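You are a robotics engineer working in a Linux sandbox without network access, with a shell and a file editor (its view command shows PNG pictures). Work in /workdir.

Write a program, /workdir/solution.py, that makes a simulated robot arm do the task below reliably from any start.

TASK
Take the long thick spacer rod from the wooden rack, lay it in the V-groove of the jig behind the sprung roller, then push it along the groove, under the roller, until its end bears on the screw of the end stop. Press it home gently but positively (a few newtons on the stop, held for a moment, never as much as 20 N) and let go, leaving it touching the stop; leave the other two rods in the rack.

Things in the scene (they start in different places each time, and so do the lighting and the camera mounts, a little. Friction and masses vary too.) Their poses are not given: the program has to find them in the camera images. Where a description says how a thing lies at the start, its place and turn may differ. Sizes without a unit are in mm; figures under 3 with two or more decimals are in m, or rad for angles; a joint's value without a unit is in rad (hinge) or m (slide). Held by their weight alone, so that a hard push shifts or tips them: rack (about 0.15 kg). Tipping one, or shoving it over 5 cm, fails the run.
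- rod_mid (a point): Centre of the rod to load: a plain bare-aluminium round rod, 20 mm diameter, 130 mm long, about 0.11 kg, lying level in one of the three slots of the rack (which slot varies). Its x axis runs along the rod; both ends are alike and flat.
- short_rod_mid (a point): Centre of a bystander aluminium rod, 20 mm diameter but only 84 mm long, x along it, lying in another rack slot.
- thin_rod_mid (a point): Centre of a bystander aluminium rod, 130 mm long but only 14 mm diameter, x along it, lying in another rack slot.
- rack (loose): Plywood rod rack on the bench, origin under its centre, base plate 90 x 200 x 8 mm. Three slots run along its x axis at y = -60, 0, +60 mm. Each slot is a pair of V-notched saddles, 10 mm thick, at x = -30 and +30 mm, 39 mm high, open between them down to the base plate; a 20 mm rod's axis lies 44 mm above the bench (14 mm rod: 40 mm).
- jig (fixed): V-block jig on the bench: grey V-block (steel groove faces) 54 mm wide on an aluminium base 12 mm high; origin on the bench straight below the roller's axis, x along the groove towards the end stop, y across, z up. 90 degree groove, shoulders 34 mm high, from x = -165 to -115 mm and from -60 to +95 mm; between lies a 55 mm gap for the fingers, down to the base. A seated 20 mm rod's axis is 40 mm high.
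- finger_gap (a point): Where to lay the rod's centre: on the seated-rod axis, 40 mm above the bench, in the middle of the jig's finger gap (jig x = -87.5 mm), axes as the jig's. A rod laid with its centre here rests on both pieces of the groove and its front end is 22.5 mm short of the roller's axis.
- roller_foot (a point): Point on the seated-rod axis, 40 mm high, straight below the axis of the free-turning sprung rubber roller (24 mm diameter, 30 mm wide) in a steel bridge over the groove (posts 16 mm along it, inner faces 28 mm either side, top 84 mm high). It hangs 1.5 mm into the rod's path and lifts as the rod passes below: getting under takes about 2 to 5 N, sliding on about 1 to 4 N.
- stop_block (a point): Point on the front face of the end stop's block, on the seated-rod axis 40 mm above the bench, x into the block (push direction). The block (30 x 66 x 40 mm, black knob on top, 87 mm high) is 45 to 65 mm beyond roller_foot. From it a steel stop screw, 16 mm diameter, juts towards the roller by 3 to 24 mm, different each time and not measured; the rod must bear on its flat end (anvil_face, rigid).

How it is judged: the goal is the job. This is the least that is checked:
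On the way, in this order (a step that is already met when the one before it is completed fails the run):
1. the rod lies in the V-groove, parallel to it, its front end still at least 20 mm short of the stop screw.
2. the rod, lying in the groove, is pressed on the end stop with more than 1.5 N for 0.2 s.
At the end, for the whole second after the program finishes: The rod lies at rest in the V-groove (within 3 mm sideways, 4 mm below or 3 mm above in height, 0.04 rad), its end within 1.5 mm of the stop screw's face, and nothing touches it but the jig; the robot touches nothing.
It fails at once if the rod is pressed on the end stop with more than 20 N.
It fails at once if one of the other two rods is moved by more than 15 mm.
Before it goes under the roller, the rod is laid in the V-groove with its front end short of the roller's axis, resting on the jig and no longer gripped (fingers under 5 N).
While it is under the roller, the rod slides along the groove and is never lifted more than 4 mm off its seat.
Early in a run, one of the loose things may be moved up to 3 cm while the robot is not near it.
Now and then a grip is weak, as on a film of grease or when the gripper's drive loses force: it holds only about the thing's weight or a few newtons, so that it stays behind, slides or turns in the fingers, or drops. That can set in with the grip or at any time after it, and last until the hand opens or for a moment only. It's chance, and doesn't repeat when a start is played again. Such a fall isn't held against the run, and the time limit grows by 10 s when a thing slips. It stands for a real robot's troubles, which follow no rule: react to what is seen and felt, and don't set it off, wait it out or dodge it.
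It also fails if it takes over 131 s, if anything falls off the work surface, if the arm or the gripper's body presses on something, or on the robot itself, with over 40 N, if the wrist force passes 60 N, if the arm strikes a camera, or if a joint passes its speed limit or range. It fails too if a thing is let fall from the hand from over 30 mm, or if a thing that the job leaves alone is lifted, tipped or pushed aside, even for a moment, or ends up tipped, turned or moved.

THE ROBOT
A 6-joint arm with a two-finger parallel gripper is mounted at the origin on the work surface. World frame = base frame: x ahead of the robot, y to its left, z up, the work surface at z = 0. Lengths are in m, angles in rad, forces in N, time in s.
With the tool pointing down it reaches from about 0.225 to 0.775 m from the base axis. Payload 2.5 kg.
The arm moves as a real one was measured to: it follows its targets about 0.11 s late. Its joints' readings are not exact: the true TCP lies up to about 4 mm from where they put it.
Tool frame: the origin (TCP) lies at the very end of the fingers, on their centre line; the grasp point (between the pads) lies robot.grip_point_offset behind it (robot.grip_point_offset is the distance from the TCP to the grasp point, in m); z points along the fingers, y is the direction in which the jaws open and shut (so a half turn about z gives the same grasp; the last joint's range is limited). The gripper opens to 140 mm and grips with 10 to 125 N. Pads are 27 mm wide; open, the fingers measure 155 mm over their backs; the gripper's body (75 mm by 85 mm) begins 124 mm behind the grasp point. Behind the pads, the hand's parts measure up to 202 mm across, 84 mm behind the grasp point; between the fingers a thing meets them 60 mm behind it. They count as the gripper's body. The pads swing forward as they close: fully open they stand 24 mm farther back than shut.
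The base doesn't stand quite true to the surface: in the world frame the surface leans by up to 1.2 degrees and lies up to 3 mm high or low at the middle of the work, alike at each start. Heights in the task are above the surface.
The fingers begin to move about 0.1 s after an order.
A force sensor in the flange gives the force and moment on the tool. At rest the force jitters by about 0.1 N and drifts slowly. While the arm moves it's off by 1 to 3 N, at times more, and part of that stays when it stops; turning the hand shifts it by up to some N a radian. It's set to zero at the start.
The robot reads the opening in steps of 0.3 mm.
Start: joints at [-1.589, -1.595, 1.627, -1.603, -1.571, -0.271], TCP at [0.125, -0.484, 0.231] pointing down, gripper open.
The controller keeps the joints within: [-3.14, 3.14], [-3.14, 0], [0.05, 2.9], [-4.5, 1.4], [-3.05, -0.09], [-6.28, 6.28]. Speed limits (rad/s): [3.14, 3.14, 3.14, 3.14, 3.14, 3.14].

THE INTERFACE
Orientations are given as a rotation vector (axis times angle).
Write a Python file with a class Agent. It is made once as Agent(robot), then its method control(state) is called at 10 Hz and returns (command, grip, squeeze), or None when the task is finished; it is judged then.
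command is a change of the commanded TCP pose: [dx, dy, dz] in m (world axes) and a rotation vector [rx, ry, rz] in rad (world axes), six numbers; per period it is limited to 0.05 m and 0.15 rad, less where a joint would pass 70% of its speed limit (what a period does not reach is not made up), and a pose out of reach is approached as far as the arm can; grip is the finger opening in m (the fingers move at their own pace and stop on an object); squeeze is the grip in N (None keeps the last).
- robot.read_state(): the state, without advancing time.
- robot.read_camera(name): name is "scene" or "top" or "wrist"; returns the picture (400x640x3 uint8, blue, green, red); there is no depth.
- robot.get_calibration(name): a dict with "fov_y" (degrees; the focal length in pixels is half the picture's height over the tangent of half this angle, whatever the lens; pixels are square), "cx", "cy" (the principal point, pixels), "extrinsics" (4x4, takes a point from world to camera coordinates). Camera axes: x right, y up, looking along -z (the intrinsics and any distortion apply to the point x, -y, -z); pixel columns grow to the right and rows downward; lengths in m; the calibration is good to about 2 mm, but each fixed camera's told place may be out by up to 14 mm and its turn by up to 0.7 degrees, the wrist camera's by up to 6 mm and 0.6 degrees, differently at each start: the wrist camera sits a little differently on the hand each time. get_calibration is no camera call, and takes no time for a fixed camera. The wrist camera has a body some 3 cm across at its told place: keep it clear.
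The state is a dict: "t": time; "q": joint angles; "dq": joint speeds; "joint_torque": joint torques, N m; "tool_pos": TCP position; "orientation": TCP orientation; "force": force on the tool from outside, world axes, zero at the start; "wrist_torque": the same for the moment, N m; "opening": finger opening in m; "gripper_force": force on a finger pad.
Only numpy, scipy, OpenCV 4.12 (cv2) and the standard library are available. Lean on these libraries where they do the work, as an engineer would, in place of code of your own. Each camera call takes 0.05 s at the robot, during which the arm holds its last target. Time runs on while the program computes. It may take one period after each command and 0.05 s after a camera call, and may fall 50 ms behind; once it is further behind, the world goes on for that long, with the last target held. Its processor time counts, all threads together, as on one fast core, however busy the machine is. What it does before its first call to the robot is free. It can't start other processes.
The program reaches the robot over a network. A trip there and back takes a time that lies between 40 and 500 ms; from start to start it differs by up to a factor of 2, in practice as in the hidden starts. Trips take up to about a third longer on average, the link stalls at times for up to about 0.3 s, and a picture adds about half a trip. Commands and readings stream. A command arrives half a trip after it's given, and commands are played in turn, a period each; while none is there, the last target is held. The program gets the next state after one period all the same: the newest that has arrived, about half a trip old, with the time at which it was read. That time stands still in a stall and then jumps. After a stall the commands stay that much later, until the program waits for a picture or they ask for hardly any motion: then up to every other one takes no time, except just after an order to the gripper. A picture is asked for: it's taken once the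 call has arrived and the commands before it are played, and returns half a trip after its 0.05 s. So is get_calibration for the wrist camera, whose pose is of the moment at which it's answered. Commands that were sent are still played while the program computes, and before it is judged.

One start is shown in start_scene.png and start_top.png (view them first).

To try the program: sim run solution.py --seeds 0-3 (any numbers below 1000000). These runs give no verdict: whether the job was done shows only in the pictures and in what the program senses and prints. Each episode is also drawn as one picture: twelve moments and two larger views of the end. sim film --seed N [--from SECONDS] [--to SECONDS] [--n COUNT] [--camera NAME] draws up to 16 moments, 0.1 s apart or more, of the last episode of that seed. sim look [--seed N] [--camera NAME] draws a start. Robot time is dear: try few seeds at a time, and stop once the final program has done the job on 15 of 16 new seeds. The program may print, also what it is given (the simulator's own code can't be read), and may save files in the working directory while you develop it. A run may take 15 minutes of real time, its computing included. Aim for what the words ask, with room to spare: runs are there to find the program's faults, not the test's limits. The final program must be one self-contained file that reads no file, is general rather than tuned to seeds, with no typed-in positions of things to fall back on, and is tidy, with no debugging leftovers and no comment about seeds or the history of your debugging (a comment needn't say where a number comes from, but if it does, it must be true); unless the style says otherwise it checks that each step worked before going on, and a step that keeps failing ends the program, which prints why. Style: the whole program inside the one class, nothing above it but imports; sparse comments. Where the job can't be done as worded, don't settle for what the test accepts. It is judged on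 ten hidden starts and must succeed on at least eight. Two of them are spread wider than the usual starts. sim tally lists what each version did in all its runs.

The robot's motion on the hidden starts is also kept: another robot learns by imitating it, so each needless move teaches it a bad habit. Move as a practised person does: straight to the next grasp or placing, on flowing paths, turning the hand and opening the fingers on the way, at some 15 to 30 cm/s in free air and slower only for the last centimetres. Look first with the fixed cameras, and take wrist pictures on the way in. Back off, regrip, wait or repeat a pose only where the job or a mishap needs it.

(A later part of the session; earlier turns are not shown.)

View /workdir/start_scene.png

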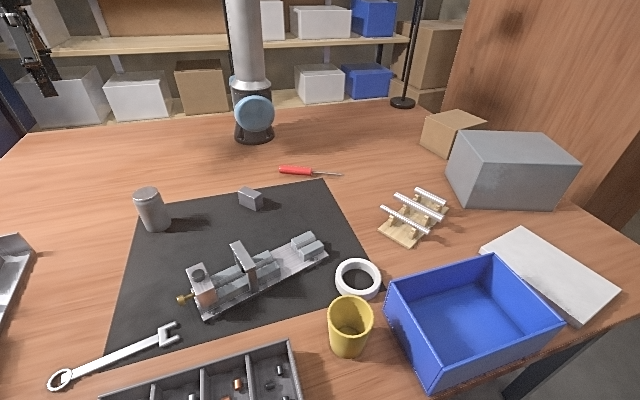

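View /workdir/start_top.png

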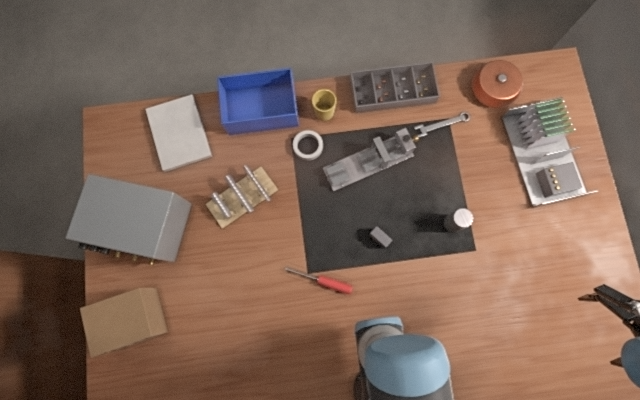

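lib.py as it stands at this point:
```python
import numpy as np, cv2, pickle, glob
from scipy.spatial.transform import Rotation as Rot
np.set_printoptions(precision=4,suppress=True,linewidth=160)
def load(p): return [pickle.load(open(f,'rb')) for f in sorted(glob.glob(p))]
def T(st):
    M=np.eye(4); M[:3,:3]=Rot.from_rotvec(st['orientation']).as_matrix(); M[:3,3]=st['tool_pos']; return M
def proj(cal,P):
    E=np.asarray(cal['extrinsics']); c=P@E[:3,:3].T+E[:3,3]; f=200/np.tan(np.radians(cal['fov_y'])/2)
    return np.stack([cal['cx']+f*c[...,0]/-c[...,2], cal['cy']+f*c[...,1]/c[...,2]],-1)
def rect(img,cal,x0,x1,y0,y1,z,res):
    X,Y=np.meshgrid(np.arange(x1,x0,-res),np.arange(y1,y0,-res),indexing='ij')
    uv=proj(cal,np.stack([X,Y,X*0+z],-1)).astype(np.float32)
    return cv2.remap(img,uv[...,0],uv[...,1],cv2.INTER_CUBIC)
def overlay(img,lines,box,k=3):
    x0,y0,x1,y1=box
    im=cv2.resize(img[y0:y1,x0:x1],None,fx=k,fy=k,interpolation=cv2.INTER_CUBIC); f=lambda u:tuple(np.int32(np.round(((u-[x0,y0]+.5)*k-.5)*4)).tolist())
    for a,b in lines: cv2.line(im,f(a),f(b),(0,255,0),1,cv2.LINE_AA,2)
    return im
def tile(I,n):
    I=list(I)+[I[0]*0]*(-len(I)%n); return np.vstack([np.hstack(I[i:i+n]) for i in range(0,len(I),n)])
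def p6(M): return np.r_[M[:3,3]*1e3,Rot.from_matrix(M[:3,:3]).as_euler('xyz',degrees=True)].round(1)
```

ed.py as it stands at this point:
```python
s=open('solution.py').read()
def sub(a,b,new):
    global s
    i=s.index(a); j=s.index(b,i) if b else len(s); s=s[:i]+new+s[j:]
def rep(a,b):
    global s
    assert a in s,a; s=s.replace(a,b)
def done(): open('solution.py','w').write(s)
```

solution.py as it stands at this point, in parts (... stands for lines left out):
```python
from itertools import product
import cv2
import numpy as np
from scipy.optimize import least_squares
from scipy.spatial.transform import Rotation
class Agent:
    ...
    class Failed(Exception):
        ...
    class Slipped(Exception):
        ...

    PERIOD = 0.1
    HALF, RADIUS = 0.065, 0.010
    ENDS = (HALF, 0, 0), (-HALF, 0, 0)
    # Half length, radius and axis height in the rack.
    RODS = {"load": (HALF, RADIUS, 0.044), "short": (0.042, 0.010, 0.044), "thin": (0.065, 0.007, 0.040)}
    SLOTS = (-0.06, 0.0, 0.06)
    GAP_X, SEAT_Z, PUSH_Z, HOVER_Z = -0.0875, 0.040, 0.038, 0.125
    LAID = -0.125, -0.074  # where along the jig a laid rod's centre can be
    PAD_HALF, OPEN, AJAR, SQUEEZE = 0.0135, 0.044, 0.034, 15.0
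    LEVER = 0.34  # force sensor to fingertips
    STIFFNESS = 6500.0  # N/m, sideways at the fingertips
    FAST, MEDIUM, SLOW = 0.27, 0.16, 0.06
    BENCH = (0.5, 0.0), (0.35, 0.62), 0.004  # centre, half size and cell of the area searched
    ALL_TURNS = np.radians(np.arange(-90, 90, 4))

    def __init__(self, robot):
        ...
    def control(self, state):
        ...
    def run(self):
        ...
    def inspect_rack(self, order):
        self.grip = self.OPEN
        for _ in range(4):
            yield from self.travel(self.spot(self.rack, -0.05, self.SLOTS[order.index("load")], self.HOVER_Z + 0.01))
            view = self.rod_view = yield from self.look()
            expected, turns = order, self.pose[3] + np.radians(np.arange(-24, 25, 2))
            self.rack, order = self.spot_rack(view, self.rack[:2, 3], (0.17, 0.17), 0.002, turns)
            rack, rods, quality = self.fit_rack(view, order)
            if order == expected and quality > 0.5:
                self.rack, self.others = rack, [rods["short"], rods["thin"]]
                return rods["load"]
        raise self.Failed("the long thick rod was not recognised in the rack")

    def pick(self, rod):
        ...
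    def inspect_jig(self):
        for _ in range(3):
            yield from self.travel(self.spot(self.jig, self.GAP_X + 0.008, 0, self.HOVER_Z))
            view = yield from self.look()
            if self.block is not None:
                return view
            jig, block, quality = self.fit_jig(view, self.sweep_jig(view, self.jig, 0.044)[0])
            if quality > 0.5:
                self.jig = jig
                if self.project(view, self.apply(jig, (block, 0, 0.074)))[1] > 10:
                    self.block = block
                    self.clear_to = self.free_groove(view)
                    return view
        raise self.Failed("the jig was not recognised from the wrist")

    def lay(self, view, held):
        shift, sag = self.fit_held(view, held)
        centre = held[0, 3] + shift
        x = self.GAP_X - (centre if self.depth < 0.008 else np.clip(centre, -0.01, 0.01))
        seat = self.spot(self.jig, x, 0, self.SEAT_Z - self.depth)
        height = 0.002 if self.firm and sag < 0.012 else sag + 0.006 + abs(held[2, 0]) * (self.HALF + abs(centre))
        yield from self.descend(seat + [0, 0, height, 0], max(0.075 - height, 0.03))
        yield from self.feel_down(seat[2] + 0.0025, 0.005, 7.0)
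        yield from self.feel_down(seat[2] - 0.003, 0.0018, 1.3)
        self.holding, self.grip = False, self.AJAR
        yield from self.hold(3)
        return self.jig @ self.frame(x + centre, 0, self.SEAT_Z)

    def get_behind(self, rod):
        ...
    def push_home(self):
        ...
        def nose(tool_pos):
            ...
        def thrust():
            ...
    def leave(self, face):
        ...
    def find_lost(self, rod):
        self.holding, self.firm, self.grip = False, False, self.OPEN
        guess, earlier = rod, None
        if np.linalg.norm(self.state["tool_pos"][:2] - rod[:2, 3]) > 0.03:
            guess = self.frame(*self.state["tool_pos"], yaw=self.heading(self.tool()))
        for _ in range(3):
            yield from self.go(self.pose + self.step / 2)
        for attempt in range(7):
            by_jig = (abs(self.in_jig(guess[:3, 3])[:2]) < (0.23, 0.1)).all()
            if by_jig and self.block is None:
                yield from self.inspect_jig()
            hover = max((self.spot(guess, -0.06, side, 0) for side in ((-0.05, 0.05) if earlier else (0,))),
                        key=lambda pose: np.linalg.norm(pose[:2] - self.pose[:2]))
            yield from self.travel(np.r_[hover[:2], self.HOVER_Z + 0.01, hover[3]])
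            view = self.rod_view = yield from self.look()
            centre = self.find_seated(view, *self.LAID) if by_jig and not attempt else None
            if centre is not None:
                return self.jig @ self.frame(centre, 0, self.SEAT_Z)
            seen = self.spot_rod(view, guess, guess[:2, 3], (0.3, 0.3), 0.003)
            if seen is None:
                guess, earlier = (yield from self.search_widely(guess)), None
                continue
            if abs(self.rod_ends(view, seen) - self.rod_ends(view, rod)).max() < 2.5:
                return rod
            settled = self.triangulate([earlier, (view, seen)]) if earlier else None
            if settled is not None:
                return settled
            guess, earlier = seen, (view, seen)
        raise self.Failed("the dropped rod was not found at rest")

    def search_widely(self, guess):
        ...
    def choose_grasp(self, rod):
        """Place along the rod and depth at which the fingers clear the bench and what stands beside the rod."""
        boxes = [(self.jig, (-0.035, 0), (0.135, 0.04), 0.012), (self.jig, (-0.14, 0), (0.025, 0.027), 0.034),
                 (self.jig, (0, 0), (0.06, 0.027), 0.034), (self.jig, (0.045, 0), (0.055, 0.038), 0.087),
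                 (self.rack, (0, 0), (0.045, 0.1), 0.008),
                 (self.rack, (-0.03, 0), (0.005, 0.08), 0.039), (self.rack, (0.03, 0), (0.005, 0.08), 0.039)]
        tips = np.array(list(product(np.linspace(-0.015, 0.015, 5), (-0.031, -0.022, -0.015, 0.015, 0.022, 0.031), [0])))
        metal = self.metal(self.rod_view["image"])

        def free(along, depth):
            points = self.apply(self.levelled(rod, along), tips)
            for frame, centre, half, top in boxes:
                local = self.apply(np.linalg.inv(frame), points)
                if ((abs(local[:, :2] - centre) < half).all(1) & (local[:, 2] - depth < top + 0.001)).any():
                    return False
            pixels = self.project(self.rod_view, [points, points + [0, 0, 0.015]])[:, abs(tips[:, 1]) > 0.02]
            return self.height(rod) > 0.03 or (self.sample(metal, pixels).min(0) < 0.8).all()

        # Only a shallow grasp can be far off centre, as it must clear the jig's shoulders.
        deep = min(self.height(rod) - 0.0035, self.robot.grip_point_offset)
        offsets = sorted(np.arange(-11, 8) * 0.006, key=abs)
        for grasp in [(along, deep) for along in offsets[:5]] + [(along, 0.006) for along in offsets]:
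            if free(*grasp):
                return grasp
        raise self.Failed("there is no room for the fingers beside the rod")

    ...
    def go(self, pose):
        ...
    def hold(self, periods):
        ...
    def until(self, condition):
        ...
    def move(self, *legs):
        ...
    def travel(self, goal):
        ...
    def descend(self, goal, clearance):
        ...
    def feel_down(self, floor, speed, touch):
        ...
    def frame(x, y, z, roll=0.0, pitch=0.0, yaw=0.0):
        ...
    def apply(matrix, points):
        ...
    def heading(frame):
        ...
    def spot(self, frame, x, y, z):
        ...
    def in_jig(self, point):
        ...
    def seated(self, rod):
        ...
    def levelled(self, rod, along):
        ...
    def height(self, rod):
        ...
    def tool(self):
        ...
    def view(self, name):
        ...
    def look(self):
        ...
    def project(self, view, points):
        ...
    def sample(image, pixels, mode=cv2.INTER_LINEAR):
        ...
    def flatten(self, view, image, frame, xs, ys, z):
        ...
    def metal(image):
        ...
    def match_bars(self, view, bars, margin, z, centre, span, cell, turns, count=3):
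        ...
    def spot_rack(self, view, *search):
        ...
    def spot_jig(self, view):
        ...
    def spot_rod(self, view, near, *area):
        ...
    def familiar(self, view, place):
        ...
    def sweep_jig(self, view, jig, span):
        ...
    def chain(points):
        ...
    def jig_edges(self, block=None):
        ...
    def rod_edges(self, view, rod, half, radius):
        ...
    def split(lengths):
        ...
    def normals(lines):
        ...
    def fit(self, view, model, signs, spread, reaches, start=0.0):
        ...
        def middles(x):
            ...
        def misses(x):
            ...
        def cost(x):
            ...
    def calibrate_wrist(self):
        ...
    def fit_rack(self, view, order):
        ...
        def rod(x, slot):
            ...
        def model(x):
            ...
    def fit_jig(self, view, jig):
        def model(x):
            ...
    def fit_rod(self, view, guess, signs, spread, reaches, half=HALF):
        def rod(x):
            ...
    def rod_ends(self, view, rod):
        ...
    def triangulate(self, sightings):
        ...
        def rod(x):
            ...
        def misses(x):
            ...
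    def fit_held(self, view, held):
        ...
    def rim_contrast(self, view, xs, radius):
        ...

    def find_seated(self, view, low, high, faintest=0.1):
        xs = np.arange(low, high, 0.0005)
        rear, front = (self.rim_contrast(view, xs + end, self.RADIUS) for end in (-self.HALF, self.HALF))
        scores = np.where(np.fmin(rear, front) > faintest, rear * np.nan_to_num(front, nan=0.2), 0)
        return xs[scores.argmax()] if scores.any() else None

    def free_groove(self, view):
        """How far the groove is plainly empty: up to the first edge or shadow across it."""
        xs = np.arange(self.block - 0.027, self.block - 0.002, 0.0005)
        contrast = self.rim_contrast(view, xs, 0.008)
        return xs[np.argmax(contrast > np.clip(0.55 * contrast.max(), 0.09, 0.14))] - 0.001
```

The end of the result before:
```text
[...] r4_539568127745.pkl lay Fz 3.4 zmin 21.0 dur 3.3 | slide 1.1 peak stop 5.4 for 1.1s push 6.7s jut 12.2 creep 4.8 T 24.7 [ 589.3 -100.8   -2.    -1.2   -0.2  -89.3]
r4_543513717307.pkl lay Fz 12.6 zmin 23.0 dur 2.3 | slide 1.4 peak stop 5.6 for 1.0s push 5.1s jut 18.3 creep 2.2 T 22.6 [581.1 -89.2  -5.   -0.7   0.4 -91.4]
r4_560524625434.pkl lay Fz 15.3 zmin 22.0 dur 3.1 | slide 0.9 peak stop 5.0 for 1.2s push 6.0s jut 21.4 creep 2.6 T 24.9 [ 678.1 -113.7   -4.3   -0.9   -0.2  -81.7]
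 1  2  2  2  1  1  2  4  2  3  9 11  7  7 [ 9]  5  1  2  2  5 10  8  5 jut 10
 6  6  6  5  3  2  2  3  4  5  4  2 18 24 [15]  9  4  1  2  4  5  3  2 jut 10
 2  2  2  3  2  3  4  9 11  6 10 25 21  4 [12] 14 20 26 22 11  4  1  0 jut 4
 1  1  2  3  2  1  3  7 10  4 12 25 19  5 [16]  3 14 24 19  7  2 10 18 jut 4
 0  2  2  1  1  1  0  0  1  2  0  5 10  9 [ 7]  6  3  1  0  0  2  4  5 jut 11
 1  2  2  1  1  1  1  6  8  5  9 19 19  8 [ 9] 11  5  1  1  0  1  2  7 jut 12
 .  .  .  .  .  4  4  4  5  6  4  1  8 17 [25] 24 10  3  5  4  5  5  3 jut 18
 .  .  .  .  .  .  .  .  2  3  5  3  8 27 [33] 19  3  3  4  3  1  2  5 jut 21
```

```bash
cd /workdir; python3 -c "
from lib import *
from solution import Agent
a=Agent(None);I=[]
for d in load('data/r4*')+load('data/r[23]*')+load('data/d*'):
    if 'face' not in d: continue
    v=[p[1] for p in d['pics'] if 'inspect_jig' in p[0]][0]
    im=a.flatten(v,v['image'],d['jig'],d['face']+np.arange(.09,-.025,-.00025),np.arange(.02,-.02,-.00025),.046); im[360,:15]=(0,0,255);I.append(im)
cv2.imwrite('a.png',tile(I,12))"
```

View /workdir/a.png

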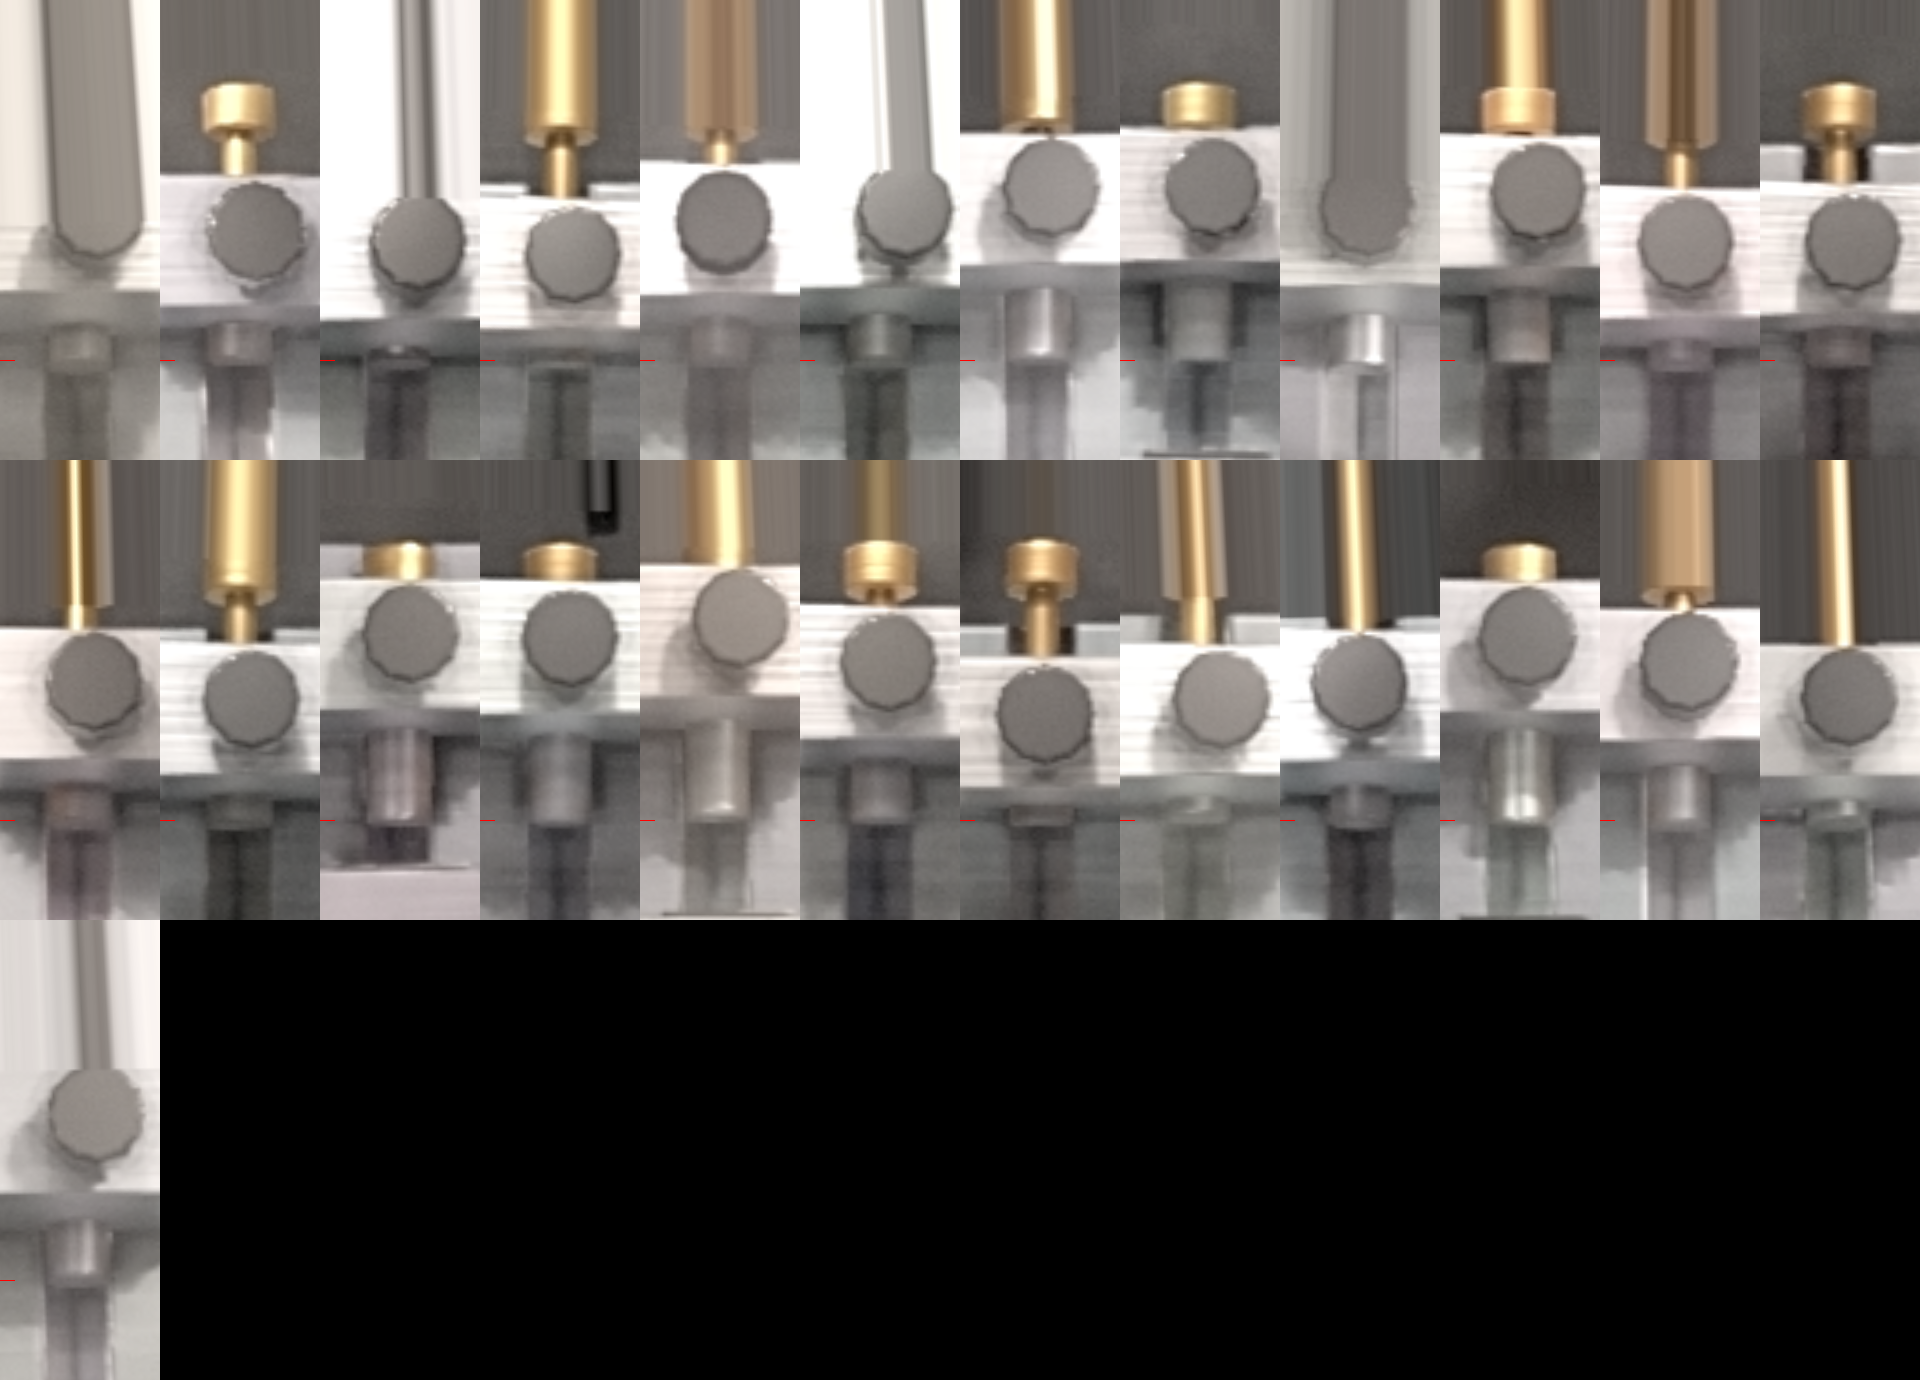

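```bash
cd /workdir; python3 - <<'E'
from ed import *
sub("    def free_groove(",None,'''    def free_groove(self, view):
        """How far the rod's front end can surely go before it meets the stop screw."""
        xs = np.arange(self.block - 0.027, self.block - 0.002, 0.0005)
        face, exact = self.face_from_knob(view)
        if exact and xs[0] < face < self.block:
            return face - 0.0025
        xs = xs[xs >= min(face - 0.003, self.block - 0.01)]
        contrast = self.rim_contrast(view, xs, 0.008)
        sharp = contrast[xs < self.block - 0.005].max() > 0.18
        return xs[np.argmax(contrast > (0.11 if sharp else 0.05))] - 0.001

    def face_from_knob(self, view):
        """The least x of the screw's face, judged by the brass knob on its other end, and whether it is exact."""
        xs = np.arange(self.block + 0.036, self.block + 0.075, 0.0005)
        xs = xs[self.project(view, self.apply(self.jig, [(x, 0, 0.048) for x in xs]))[:, 1] > 1]
        if len(xs) < 6:
            return -np.inf, False
        tint = cv2.cvtColor(cv2.GaussianBlur(view["image"], (0, 0), 0.7), cv2.COLOR_BGR2HSV)[..., 1]
        strip = self.flatten(view, tint, self.jig, xs, np.array([-0.015, -0.002, 0, 0.002, 0.015]), 0.048)
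        tinted, plain = strip[:, 1:4].mean(1) > 55, strip[:, ::4].max(1) < 45
        brass = np.flatnonzero(tinted & np.logical_and.accumulate(plain))
        if len(brass) < 4 or brass[-1] - brass[0] > len(brass) + 4:
            return -np.inf, False
        beyond = tinted[brass[-1] + 1:brass[-1] + 5]
        return xs[brass[-1]] - self.SCREW_LENGTH, len(beyond) == 4 and not beyond.any()
''')
rep("    PAD_HALF, OPEN","    SCREW_LENGTH = 0.0695  # from its face to the far end of its knob\n    PAD_HALF, OPEN")
rep("self.GAP_X + 0.008, 0, self.HOVER_Z","self.GAP_X + 0.012, 0, self.HOVER_Z")
rep("0.038, 0.125","0.038, 0.135"); rep("self.HOVER_Z + 0.01","self.HOVER_Z")
rep("height = 0.002 if","height = 0.003 if"); rep("seat[2] + 0.0025, 0.005, 7.0","seat[2] + 0.005, 0.005, 7.0")
rep("self.height(rod) - 0.0035","self.height(rod) - 0.003"); rep("[(along, 0.006) for","[(along, 0.0065) for")
done()
E
cat > t9.py <<'E'
from lib import *
import sys
from solution import Agent
a=Agent(None)
for d in load(sys.argv[1]):
    if 'face' not in d: continue
    v=[p[1] for p in d['pics'] if 'inspect_jig' in p[0]][0]; a.jig,a.block=d['jig'],d['block']
    f,e=a.face_from_knob(v); print('%.1f %s creep %.1f'%((f-d['face'])*1e3,e,(d['face']-a.free_groove(v))*1e3),end=' | ')
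E
python3 t9.py 'data/[rd][1-5]*'; echo; cat solution.py
```

```text
0.7 False creep 3.3 | -15.0 False creep 7.0 | -19.8 False creep 7.3 | 1.0 True creep 1.5 | -12.2 False creep 7.7 | -inf False creep 7.6 | -inf False creep 12.5 | -inf False creep 3.5 | -2.8 False creep 3.8 | -15.2 False creep 5.2 | 1.0 True creep 1.5 | -16.9 False creep 7.4 | -5.6 False creep 8.1 | 0.8 True creep 1.7 | 1.0 True creep 1.5 | -2.5 False creep 2.5 | -1.1 False creep 3.6 | -inf False creep 5.7 | 0.2 True creep 2.3 | -inf False creep 7.4 | -8.3 False creep 4.8 | -12.0 False creep 4.0 | -inf False creep 4.8 | -4.7 False creep 2.7 | 0.4 True creep 2.1 | 
from itertools import product

import cv2
import numpy as np
from scipy.optimize import least_squares
from scipy.spatial.transform import Rotation


class Agent:
    """Loads the long thick rod into the jig and pushes it home on the stop."""

    class Failed(Exception):
        pass

    class Slipped(Exception):
        pass

    PERIOD = 0.1
    HALF, RADIUS = 0.065, 0.010
    ENDS = (HALF, 0, 0), (-HALF, 0, 0)
    # Half length, radius and axis height in the rack.
    RODS = {"load": (HALF, RADIUS, 0.044), "short": (0.042, 0.010, 0.044), "thin": (0.065, 0.007, 0.040)}
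    SLOTS = (-0.06, 0.0, 0.06)
    GAP_X, SEAT_Z, PUSH_Z, HOVER_Z = -0.0875, 0.040, 0.038, 0.135
    LAID = -0.125, -0.074  # where along the jig a laid rod's centre can be
    SCREW_LENGTH = 0.0695  # from its face to the far end of its knob
    PAD_HALF, OPEN, AJAR, SQUEEZE = 0.0135, 0.044, 0.034, 15.0
    LEVER = 0.34  # force sensor to fingertips
    STIFFNESS = 6500.0  # N/m, sideways at the fingertips
    FAST, MEDIUM, SLOW = 0.27, 0.16, 0.06
    BENCH = (0.5, 0.0), (0.35, 0.62), 0.004  # centre, half size and cell of the area searched
    ALL_TURNS = np.radians(np.arange(-90, 90, 4))

    def __init__(self, robot):
        cv2.setNumThreads(1)
        self.robot = robot
        self.holding, self.firm = False, True
        self.block = None
        self.plan = self.run()

    def control(self, state):
        self.state = state
        try:
            return next(self.plan, None)
        except self.Failed as reason:
            print("Stopped:", reason)
            return None

    # ---- The job ----

    def run(self):
        self.pose = self.home = np.r_[self.state["tool_pos"], self.heading(self.tool())]
        self.grip = self.state["opening"]
        top = self.first_view = self.view("top")
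        self.calibrate_wrist()
        self.rack, order = self.spot_rack(top, *self.BENCH, self.ALL_TURNS)
        self.jig = self.spot_jig(top)
        rod = yield from self.inspect_rack(order)
        for tries_left in (3, 2, 1, 0):
            try:
                if not self.seated(rod):
                    held = yield from self.pick(rod)
                    view = yield from self.inspect_jig()
                    rod = yield from self.lay(view, held)
                yield from self.get_behind(rod)
                break
            except self.Slipped as reason:
                if not tries_left:
                    raise self.Failed(f"{reason}, at the fourth attempt")
                print("Recovering:", reason)
                rod = yield from self.find_lost(rod)
        face = yield from self.push_home()
        yield from self.leave(face)

    def inspect_rack(self, order):
        self.grip = self.OPEN
        for _ in range(4):
            yield from self.travel(self.spot(self.rack, -0.05, self.SLOTS[order.index("load")], self.HOVER_Z))
            view = self.rod_view = yield from self.look()
            expected, turns = order, self.pose[3] + np.radians(np.arange(-24, 25, 2))
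            self.rack, order = self.spot_rack(view, self.rack[:2, 3], (0.17, 0.17), 0.002, turns)
            rack, rods, quality = self.fit_rack(view, order)
            if order == expected and quality > 0.5:
                self.rack, self.others = rack, [rods["short"], rods["thin"]]
                return rods["load"]
        raise self.Failed("the long thick rod was not recognised in the rack")

    def pick(self, rod):
        along, self.depth = self.choose_grasp(rod)
        hand = self.levelled(rod, along) @ self.frame(0, 0, -self.depth, roll=np.pi)
        if along < -0.02 and self.block is None:  # held so, the rod will hide the stop screw
            yield from self.inspect_jig()
        yield from self.descend(self.spot(hand, 0, 0, 0), 0.055 if self.firm else 0.11 - hand[2, 3])
        # Fingers that stop just inside the rod's width cannot ram it should it fall from them.
        self.grip = 2 * self.RADIUS - 0.0014
        yield from self.until(lambda: self.state["opening"] < 2 * self.RADIUS - 0.0002)
        if self.state["opening"] > 2 * self.RADIUS + 0.002 or self.state["gripper_force"] < 0.3:
            raise self.Slipped("the fingers did not close on the rod")
        self.holding = True
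        return np.linalg.inv(hand) @ rod

    def inspect_jig(self):
        for _ in range(3):
            yield from self.travel(self.spot(self.jig, self.GAP_X + 0.012, 0, self.HOVER_Z))
            view = yield from self.look()
            if self.block is not None:
                return view
            jig, block, quality = self.fit_jig(view, self.sweep_jig(view, self.jig, 0.044)[0])
            if quality > 0.5:
                self.jig = jig
                if self.project(view, self.apply(jig, (block, 0, 0.074)))[1] > 10:
                    self.block = block
                    self.clear_to = self.free_groove(view)
                    return view
        raise self.Failed("the jig was not recognised from the wrist")

    def lay(self, view, held):
        shift, sag = self.fit_held(view, held)
        centre = held[0, 3] + shift
        x = self.GAP_X - (centre if self.depth < 0.008 else np.clip(centre, -0.01, 0.01))
        seat = self.spot(self.jig, x, 0, self.SEAT_Z - self.depth)
        height = 0.003 if self.firm and sag < 0.012 else sag + 0.006 + abs(held[2, 0]) * (self.HALF + abs(centre))
        yield from self.descend(seat + [0, 0, height, 0], max(0.075 - height, 0.03))
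        yield from self.feel_down(seat[2] + 0.005, 0.005, 7.0)
        yield from self.feel_down(seat[2] - 0.003, 0.0018, 1.3)
        self.holding, self.grip = False, self.AJAR
        yield from self.hold(3)
        return self.jig @ self.frame(x + centre, 0, self.SEAT_Z)

    def get_behind(self, rod):
        centre = self.in_jig(rod[:3, 3])[0]
        for _ in range(3):
            x = centre - self.HALF - self.PAD_HALF - 0.007
            behind = self.spot(self.jig, x, 0, self.PUSH_Z)
            rise = max(0.0, behind[2] + 0.009 - self.pose[2])
            yield from self.move((self.pose + [0, 0, rise, 0], 0.08), (behind, self.MEDIUM))
            self.grip = 0.0
            centre = self.find_seated((yield from self.look()), *self.LAID)
            if centre is None:
                raise self.Slipped("the rod is not lying in the groove")
            if centre - self.HALF - self.PAD_HALF > x + 0.001:
                return
            self.grip = self.AJAR
            yield from self.hold(3)
        raise self.Failed("the fingers could not get behind the rod")

    def push_home(self):
        axis, reach = np.r_[self.jig[:3, 0], 0], 2 * self.HALF + self.PAD_HALF

        def nose(tool_pos):
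            return self.in_jig(tool_pos[:3])[0] + reach

        def thrust():
            # The wrist moment gives the push far more steadily than the force reading does.
            return self.state["wrist_torque"] @ self.jig[:3, 1] / self.LEVER

        idle, sliding, pressed_at, extra = thrust(), [], None, 0.0
        for command in self.move((self.spot(self.jig, self.clear_to - reach, 0, self.PUSH_Z), 0.04)):
            yield command
            if thrust() > idle + 12:
                yield from self.move((np.r_[self.state["tool_pos"], self.pose[3]] - 0.005 * axis, self.FAST))
                raise self.Failed("the rod jammed on its way under the roller")
        for _ in range(400):
            position = nose(self.state["tool_pos"])
            friction = np.median(sliding) if sliding else 5.5
            load = thrust() - idle - friction
            if position > 0.002 and load < 1:
                sliding = sliding[-20:] + [thrust() - idle]
            pressed_at = None if load < 3 else pressed_at or self.state["t"]
            if pressed_at and self.state["t"] > pressed_at + 0.25:
                if position < self.block - 0.029:
                    raise self.Failed("the rod stuck short of the stop screw")
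                return position
            if position > self.block + 0.003:
                break
            # The arm is springy: limiting the target's lead limits the force, however late the readings are.
            extra = min(extra + 0.1, 4.0) if load > 1 else 0.0
            lead = (friction + 6.0 + extra) / self.STIFFNESS
            advance = np.clip(position + lead - nose(self.pose), 0, 0.0002) if load < 3 else 0.0
            yield from self.go(self.pose + advance * axis)
        raise self.Failed("the stop was not felt")

    def leave(self, face):
        back = np.r_[-self.jig[:3, 0], 0]
        yield from self.move((self.pose + 0.007 * back, 0.03), (self.pose + 0.01 * back + [0, 0, 0.07, 0], self.MEDIUM))
        centre = face - self.HALF
        if self.find_seated((yield from self.look()), centre - 0.0015, centre + 0.0015, 0.05) is None:
            raise self.Failed("the rod was pressed home but is not seen resting at the stop")
        print("Done: the rod rests against the stop.")

    # ---- Mishaps ----

    def find_lost(self, rod):
        self.holding, self.firm, self.grip = False, False, self.OPEN
        guess, earlier = rod, None
        if np.linalg.norm(self.state["tool_pos"][:2] - rod[:2, 3]) > 0.03:
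            guess = self.frame(*self.state["tool_pos"], yaw=self.heading(self.tool()))
        for _ in range(3):
            yield from self.go(self.pose + self.step / 2)
        for attempt in range(7):
            by_jig = (abs(self.in_jig(guess[:3, 3])[:2]) < (0.23, 0.1)).all()
            if by_jig and self.block is None:
                yield from self.inspect_jig()
            hover = max((self.spot(guess, -0.06, side, 0) for side in ((-0.05, 0.05) if earlier else (0,))),
                        key=lambda pose: np.linalg.norm(pose[:2] - self.pose[:2]))
            yield from self.travel(np.r_[hover[:2], self.HOVER_Z, hover[3]])
            view = self.rod_view = yield from self.look()
            centre = self.find_seated(view, *self.LAID) if by_jig and not attempt else None
            if centre is not None:
                return self.jig @ self.frame(centre, 0, self.SEAT_Z)
            seen = self.spot_rod(view, guess, guess[:2, 3], (0.3, 0.3), 0.003)
            if seen is None:
                guess, earlier = (yield from self.search_widely(guess)), None
                continue
            if abs(self.rod_ends(view, seen) - self.rod_ends(view, rod)).max() < 2.5:
                return rod
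            settled = self.triangulate([earlier, (view, seen)]) if earlier else None
            if settled is not None:
                return settled
            guess, earlier = seen, (view, seen)
        raise self.Failed("the dropped rod was not found at rest")

    def search_widely(self, guess):
        rod = self.spot_rod(self.view("top"), guess, *self.BENCH)
        if rod is None:
            yield from self.travel(self.home)
            rod = self.spot_rod(self.view("top"), guess, *self.BENCH)
        if rod is None:
            raise self.Failed("the dropped rod is not in sight within reach")
        return rod

    def choose_grasp(self, rod):
        """Place along the rod and depth at which the fingers clear the bench and what stands beside the rod."""
        boxes = [(self.jig, (-0.035, 0), (0.135, 0.04), 0.012), (self.jig, (-0.14, 0), (0.025, 0.027), 0.034),
                 (self.jig, (0, 0), (0.06, 0.027), 0.034), (self.jig, (0.045, 0), (0.055, 0.038), 0.087),
                 (self.rack, (0, 0), (0.045, 0.1), 0.008),
                 (self.rack, (-0.03, 0), (0.005, 0.08), 0.039), (self.rack, (0.03, 0), (0.005, 0.08), 0.039)]
        tips = np.array(list(product(np.linspace(-0.015, 0.015, 5), (-0.031, -0.022, -0.015, 0.015, 0.022, 0.031), [0])))
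        metal = self.metal(self.rod_view["image"])

        def free(along, depth):
            points = self.apply(self.levelled(rod, along), tips)
            for frame, centre, half, top in boxes:
                local = self.apply(np.linalg.inv(frame), points)
                if ((abs(local[:, :2] - centre) < half).all(1) & (local[:, 2] - depth < top + 0.001)).any():
                    return False
            pixels = self.project(self.rod_view, [points, points + [0, 0, 0.015]])[:, abs(tips[:, 1]) > 0.02]
            return self.height(rod) > 0.03 or (self.sample(metal, pixels).min(0) < 0.8).all()

        # Only a shallow grasp can be far off centre, as it must clear the jig's shoulders.
        deep = min(self.height(rod) - 0.003, self.robot.grip_point_offset)
        offsets = sorted(np.arange(-11, 8) * 0.006, key=abs)
        for grasp in [(along, deep) for along in offsets[:5]] + [(along, 0.0065) for along in offsets]:
            if free(*grasp):
                return grasp
        raise self.Failed("there is no room for the fingers beside the rod")

    # ---- Motion; a pose is x, y, z and yaw of the downward-pointing tool ----

    def go(self, pose):
        self.step, self.pose = pose - self.pose, pose
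        yield np.r_[self.step[:3], 0, 0, self.step[3]], self.grip, self.SQUEEZE
        if self.holding and self.state["gripper_force"] < 0.3:
            raise self.Slipped("the rod slipped out of the fingers")
        if self.holding and self.state["gripper_force"] < self.SQUEEZE / 2:
            self.firm = False

    def hold(self, periods):
        for _ in range(periods):
            yield from self.go(self.pose)

    def until(self, condition):
        for _ in range(25):
            if condition():
                return
            yield from self.hold(1)

    def move(self, *legs):
        poses, times = [self.pose], [0.0]
        for pose, speed in legs:
            change = pose - poses[-1]
            times.append(times[-1] + max(np.linalg.norm(change[:3]) / speed, abs(change[3]) / 1.2, 0.01))
            poses.append(pose)
        # Averaging over a sliding window rounds the corners and ramps the speed.
        lags = np.linspace(0, 0.5, 25)
        window = np.hanning(len(lags))
        for t in np.arange(self.PERIOD, times[-1] + lags[-1] + self.PERIOD / 2, self.PERIOD):
            yield from self.go(np.array([np.average(np.interp(t - lags, times, track), weights=window)
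                                         for track in np.transpose(poses)]))

    def travel(self, goal):
        start, legs = self.pose, []
        if start[2] < 0.09:
            start = np.r_[start[:2], 0.1, start[3]]
            legs = [(self.pose + [0, 0, 0.008, 0], self.SLOW), (start, 0.2)]
        line = np.linspace(start, goal, 12)[1:]
< truncated lines 298-428 >
...0, 1, 2} - {short}, key=lambda i: widths[i])
        return rack, ["short" if i == short else "load" if i == load else "thin" for i in range(3)]

    def spot_jig(self, view):
        guesses = [base @ self.frame(0, 0, 0, yaw=turn) @ self.frame(0.035, 0, 0)
                   for base in self.match_bars(view, [(0, 0.27, 0.08)], 0.02, 0.02, *self.BENCH, self.ALL_TURNS)
                   for turn in (0, np.pi)]
        jig, score = max((self.sweep_jig(view, jig, 0.016) for jig in guesses),
                         key=lambda found: found[1], default=(None, 0))
        if score < 0.55:
            raise self.Failed("the jig is not in sight")
        return jig

    def spot_rod(self, view, near, *area):
        view = dict(view, image=view["image"].copy())
        for other in self.others:
            outline = self.project(view, self.rod_edges(view, other, 0.07, 0.012)[:, 0])
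            cv2.fillConvexPoly(view["image"], outline.astype(np.int32), (0, 0, 0))
        metal = dict(view, image=200 * self.metal(view["image"]))
        best, best_score, z = None, 0.5, 0.022
        places = self.match_bars(view, [(0, 0.13, 0.018)], 0.008, z, *area, self.pose[3] + self.ALL_TURNS, 6)
        for place in [place for place in places if not self.familiar(view, place)][:2]:
            line, _ = self.fit_rod(metal, place @ self.frame(0, 0, z), 1, (0.01, 0.01, 0.001, 0.01, 0.05), (8, 4))
            for shift, rise in product(np.linspace(-0.015, 0.015, 7), (-0.012, 0.008)):
                sight = np.linalg.inv(view["extrinsics"] @ line)[:3, 3]
                rod, quality = self.fit_rod(view, line @ self.frame(*sight * rise / sight[2] + [shift, 0, 0]), 0,
                                            (0.005, 0.002, 0.01, 0.03, 0.01), (3, 2))
                ends = self.rod_ends(view, rod)
                score = quality - 0.4 * np.linalg.norm(rod[:2, 3] - near[:2, 3])
                in_view = (ends > 0).all() and (ends < view["image"].shape[1::-1]).all()
                in_reach = 0.26 < np.linalg.norm(rod[:2, 3]) < 0.79 and -0.015 < rod[2, 3] < 0.08
                if score > best_score and in_view and in_reach:
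                    best, best_score = rod, score
        return best

    def familiar(self, view, place):
        """Whether a rod-like thing away from the rack already lay there in the first picture."""
        if (abs(self.apply(np.linalg.inv(self.rack), place[:3, 3])[:2]) < (0.045, 0.1)).all():
            return False
        now, first = (self.flatten(v, self.metal(v["image"]), place, np.arange(-0.11 - slack, 0.11 + slack, 0.002),
                                   np.arange(-0.018 - slack, 0.019 + slack, 0.002), 0.015)
                      for v, slack in ((view, 0), (self.first_view, 0.03)))
        return cv2.matchTemplate(first, cv2.blur(now, (3, 3)), cv2.TM_CCOEFF_NORMED).max() > 0.78

    def sweep_jig(self, view, jig, span):
        edges, signs = self.jig_edges()
        index, share = self.split(np.linalg.norm(edges[:, 1] - edges[:, 0], axis=1) / 0.007)
        points = edges[index, 0] + share * (edges[index, 1] - edges[index, 0])
        normals = self.normals(self.project(view, self.apply(jig, edges)))[index]
        blue = cv2.GaussianBlur(view["image"][..., 0].astype(np.float32), (0, 0), 1.0)
        slope = np.dstack(np.gradient(blue)[::-1])
        steps = np.arange(-span, span + 0.001, 0.002)
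        shifts = np.stack(np.meshgrid(steps, steps, [0]), -1).reshape(-1, 1, 3)
        found = []
        for turn in np.radians(np.arange(-4.5, 5, 1.5)):
            turned = jig @ self.frame(0, 0, 0, yaw=turn)
            rise = (self.sample(slope, self.project(view, self.apply(turned, points + shifts))) * normals).sum(2)
            scores = np.tanh(np.where(signs[index], rise * signs[index], abs(rise) / 2) / 10).mean(1)
            found.append((turned @ self.frame(*shifts[scores.argmax(), 0]), scores.max()))
        return max(found, key=lambda item: item[1])

    # ---- Edge models; an edge's sign is 1 if it is brighter on its right, -1 if darker, 0 if unknown ----

    @staticmethod
    def chain(points):
        points = np.asarray(points, float)
        return np.stack([points[:-1], points[1:]], 1)

    def jig_edges(self, block=None):
        left = [((-0.110, 0.040, 0.012), (-0.020, 0.040, 0.012), 1),  # base
                ((0.025, 0.040, 0.012), (0.050, 0.040, 0.012), 1),
                ((-0.010, 0.000, 0.084), (-0.010, 0.038, 0.084), 1),  # bridge
                ((-0.010, 0.038, 0.084), (0.010, 0.038, 0.084), 1),
                ((0.010, 0.038, 0.084), (0.010, 0.000, 0.084), 1),
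                ((-0.060, 0.027, 0.034), (-0.020, 0.027, 0.034), 0),  # shoulders
                ((-0.060, 0.010, 0.034), (-0.060, 0.027, 0.034), 0),
                ((0.022, 0.027, 0.034), (0.045, 0.027, 0.034), 0)]
        if block is not None:
            left += [((block, 0.008, 0.074), (block, 0.033, 0.074), 1),
                     ((block, 0.033, 0.074), (block + 0.03, 0.033, 0.074), 0),
                     ((block + 0.03, 0.033, 0.074), (block + 0.03, 0.012, 0.074), 1)]
        edges, signs = np.array([edge[:2] for edge in left]), [edge[2] for edge in left]
        return np.concatenate([edges, edges[:, ::-1] * [1, -1, 1]]), np.tile(signs, 2)

    def rod_edges(self, view, rod, half, radius):
        eye = np.linalg.inv(view["extrinsics"] @ rod)[:3, 3]
        facing = np.arctan2(eye[1], eye[2])
        outline = []
        for end in (1, -1):
            arc = end * np.linspace(np.pi / 2, -np.pi / 2, 5)
            arc = facing + (np.pi - arc if end * eye[0] > half else arc)
            outline += [(end * half, radius * np.sin(a), radius * np.cos(a)) for a in arc]
        return self.chain(self.apply(rod, outline + outline[:1]))

    # ---- Fine fits ----

    @staticmethod
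    def split(lengths):
        counts = np.maximum(1, lengths.astype(int))
        share = np.concatenate([(np.arange(n) + 0.5) / n for n in counts])
        return np.repeat(np.arange(len(counts)), counts), share[:, None]

    @staticmethod
    def normals(lines):
        along = lines[:, 1] - lines[:, 0]
        return along[:, ::-1] * [-1, 1] / np.linalg.norm(along, axis=1, keepdims=True)

    def fit(self, view, model, signs, spread, reaches, start=0.0):
        """Offsets that lay the model's edges on the picture's, and the share of the edges that match."""
        spread = np.array(spread)
        x = np.zeros(len(spread)) + start
        image = cv2.GaussianBlur(view["image"].astype(np.float32), (0, 0), 0.7)
        lines = self.project(view, model(x))
        index, share = self.split(np.linalg.norm(lines[:, 1] - lines[:, 0], axis=1) / 9)
        signs = np.broadcast_to(signs, len(lines))[index, None]
        pieces = (lines[:, 1] - lines[:, 0])[index] / np.bincount(index)[index, None]
        normals = self.normals(lines)[index]

        def middles(x):
            lines = self.project(view, model(x))[index]
            return lines[:, 0] + share * (lines[:, 1] - lines[:, 0])

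        def misses(x):
            return ((middles(x) - targets) * normals).sum(1)

        def cost(x):
            miss = misses(x) / max(0.5, reach / 5)
            return np.r_[weights * np.sign(miss) * np.sqrt(np.log1p(miss ** 2)), x / spread]

        for reach in reaches:
            middle = middles(x)
            across = np.arange(-reach - 0.5, reach + 0.51, 0.125)
            strips = middle[:, None] + across[:, None] * normals[:, None]
            profile = np.mean([self.sample(image, strips + s * pieces[:, None], cv2.INTER_CUBIC)
                               for s in np.linspace(-0.38, 0.38, 5)], 0)
            rise, across = np.atleast_3d(profile[:, 8:] - profile[:, :-8]), across[4:-4]
            strength = abs(rise).max(2) * (rise.sum(2) * signs >= 0)
            best = (strength * np.exp(-0.5 * (across / reach) ** 2)).argmax(1)
            seen = ((middle > 3) & (middle < np.array(image.shape[1::-1]) - 4)).all(1)
            weights = np.clip(strength[np.arange(len(best)), best] / 15, 0, 1) * seen * (abs(across[best]) < reach)
            targets = middle + across[best, None] * normals
            x = least_squares(cost, x, x_scale=spread, method="lm", ftol=1e-3).x
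        worth = np.bincount(index)[index] ** -0.5
        return x, worth @ (weights * (abs(misses(x)) < 1)) / max(worth @ seen, worth.sum() * 0.6)

    def calibrate_wrist(self):
        """Corrects the wrist camera's mount from the visible outline of the wide-open pads."""
        view = self.view("wrist")
        view["extrinsics"] = view["extrinsics"] @ self.tool()
        half, inner, outer, tip = 0.0127, 0.0704, 0.0767, -0.024
        pad = np.array([(half, outer, tip - 0.04), (half, outer, tip), (half, inner, tip),
                        (-half, inner, tip), (-half, inner, tip - 0.04)])
        edges = np.concatenate([self.chain(pad * [1, -1, 1]), self.chain(pad[::-1])])
        x, quality = self.fit(view, lambda x: self.apply(self.frame(*x[:3], yaw=x[3]), edges), -1,
                              (0.004, 0.004, 0.004, 0.006), (12, 6, 3, 2))
        if quality < 0.6:
            raise self.Failed("the wrist camera does not see the finger pads")
        self.wrist = dict(view, extrinsics=view["extrinsics"] @ self.frame(*x[:3], yaw=x[3]))

    def fit_rack(self, view, order):
        plate = self.chain([(0.045 * x, 0.1 * y, 0.008) for x, y in ((1, 1), (1, -1), (-1, -1), (-1, 1), (1, 1))])

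        def rod(x, slot):
            return self.rack @ self.frame(*x[:6]) @ self.frame(x[6 + slot], self.SLOTS[slot], self.RODS[order[slot]][2])

        def model(x):
            rods = [self.rod_edges(view, rod(x, slot), *self.RODS[name][:2]) for slot, name in enumerate(order)]
            return np.concatenate(rods + [self.apply(self.rack @ self.frame(*x[:6]), plate)])

        spread = (0.01, 0.005, 0.005, 0.012, 0.012, 0.03, 0.005, 0.005, 0.005)
        x, _ = self.fit(dict(view, image=200 * self.metal(view["image"])), model, 1, spread, (14, 8))
        x, quality = self.fit(view, model, 0, spread, (4, 2), x)
        return self.rack @ self.frame(*x[:6]), {name: rod(x, slot) for slot, name in enumerate(order)}, quality

    def fit_jig(self, view, jig):
        def model(x):
            return self.apply(jig @ self.frame(*x[:6]), self.jig_edges(0.055 + x[6])[0])

        # In linear light the blur does not make the bright metal look larger, and so nearer.
        view = dict(view, image=255 * (view["image"] / np.float32(255)) ** 2.2)
        x, quality = self.fit(view, model, self.jig_edges(0.055)[1],
                              (0.004, 0.004, 0.005, 0.012, 0.012, 0.02, 0.02), (14, 6, 3, 2))
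        return jig @ self.frame(*x[:6]), 0.055 + x[6], quality

    def fit_rod(self, view, guess, signs, spread, reaches, half=HALF):
        def rod(x):
            return guess @ self.frame(*x[:3], 0, *x[3:])

        x, quality = self.fit(view, lambda x: self.rod_edges(view, rod(x), half, self.RADIUS), signs, spread, reaches)
        return rod(x), quality

    def rod_ends(self, view, rod):
        return self.project(view, self.apply(rod, self.ENDS))

    def triangulate(self, sightings):
        """The rod's pose from two views, flat on the bench if that fits; None if they disagree."""
        def rod(x):
            return flat @ self.frame(x[0], x[1], free * x[2], 0, free * x[3], x[4])

        def misses(x):
            return np.ravel([self.rod_ends(view, rod(x)) - self.rod_ends(view, seen) for view, seen in sightings])

        flat = self.levelled(sightings[-1][1], 0)
        flat[2, 3] += self.RADIUS - self.height(flat)
        for free in (False, True):
            result = least_squares(misses, np.zeros(5))
            if abs(result.fun).max() < (2 if free else 3) and self.height(rod(result.x)) > self.RADIUS - 0.001:
                return rod(result.x)
        return None

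    def fit_held(self, view, held):
        """How far the rod has slid along the fingers, and how far below its planned height it may hang."""
        front = self.tool() @ held @ self.frame(self.HALF - 0.03, 0, 0)
        seen, quality = self.fit_rod(view, front, 0, (0.005, 0.0005, 0.003, 0.05, 0.005), (10, 5, 2), 0.03)
        if quality < 0.35:
            return 0.0, 0.03
        change = np.linalg.inv(front) @ seen
        return change[0, 3], max(abs(self.apply(change, (0.03, 0, 0))[2]), -change[2, 3])

    def rim_contrast(self, view, xs, radius):
        """How sharply the picture changes across a round end lying in the groove at each x; NaN if out of view."""
        arc = np.linspace(-0.9, 0.9, 13)
        rims = np.stack(np.broadcast_arrays(xs[:, None], radius * np.sin(arc), self.SEAT_Z + radius * np.cos(arc)), -1)
        shade = np.log(cv2.GaussianBlur(view["image"].astype(np.float32), (0, 0), 0.7).mean(2) + 10)
        near, far = (self.project(view, self.apply(self.jig, rims + [dx, 0, 0])) for dx in (-0.001, 0.001))
        contrast = abs(self.sample(shade, near) - self.sample(shade, far)).mean(1)
        return np.where(far[..., 1].min(1) > 0, contrast, np.nan)

    def find_seated(self, view, low, high, faintest=0.1):
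        xs = np.arange(low, high, 0.0005)
        rear, front = (self.rim_contrast(view, xs + end, self.RADIUS) for end in (-self.HALF, self.HALF))
        scores = np.where(np.fmin(rear, front) > faintest, rear * np.nan_to_num(front, nan=0.2), 0)
        return xs[scores.argmax()] if scores.any() else None

    def free_groove(self, view):
        """How far the rod's front end can surely go before it meets the stop screw."""
        xs = np.arange(self.block - 0.027, self.block - 0.002, 0.0005)
        face, exact = self.face_from_knob(view)
        if exact and xs[0] < face < self.block:
            return face - 0.0025
        xs = xs[xs >= min(face - 0.003, self.block - 0.01)]
        contrast = self.rim_contrast(view, xs, 0.008)
        sharp = contrast[xs < self.block - 0.005].max() > 0.18
        return xs[np.argmax(contrast > (0.11 if sharp else 0.05))] - 0.001

    def face_from_knob(self, view):
        """The least x of the screw's face, judged by the brass knob on its other end, and whether it is exact."""
        xs = np.arange(self.block + 0.036, self.block + 0.075, 0.0005)
        xs = xs[self.project(view, self.apply(self.jig, [(x, 0, 0.048) for x in xs]))[:, 1] > 1]
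        if len(xs) < 6:
            return -np.inf, False
        tint = cv2.cvtColor(cv2.GaussianBlur(view["image"], (0, 0), 0.7), cv2.COLOR_BGR2HSV)[..., 1]
        strip = self.flatten(view, tint, self.jig, xs, np.array([-0.015, -0.002, 0, 0.002, 0.015]), 0.048)
        tinted, plain = strip[:, 1:4].mean(1) > 55, strip[:, ::4].max(1) < 45
        brass = np.flatnonzero(tinted & np.logical_and.accumulate(plain))
        if len(brass) < 4 or brass[-1] - brass[0] > len(brass) + 4:
            return -np.inf, False
        beyond = tinted[brass[-1] + 1:brass[-1] + 5]
        return xs[brass[-1]] - self.SCREW_LENGTH, len(beyond) == 4 and not beyond.any()
```

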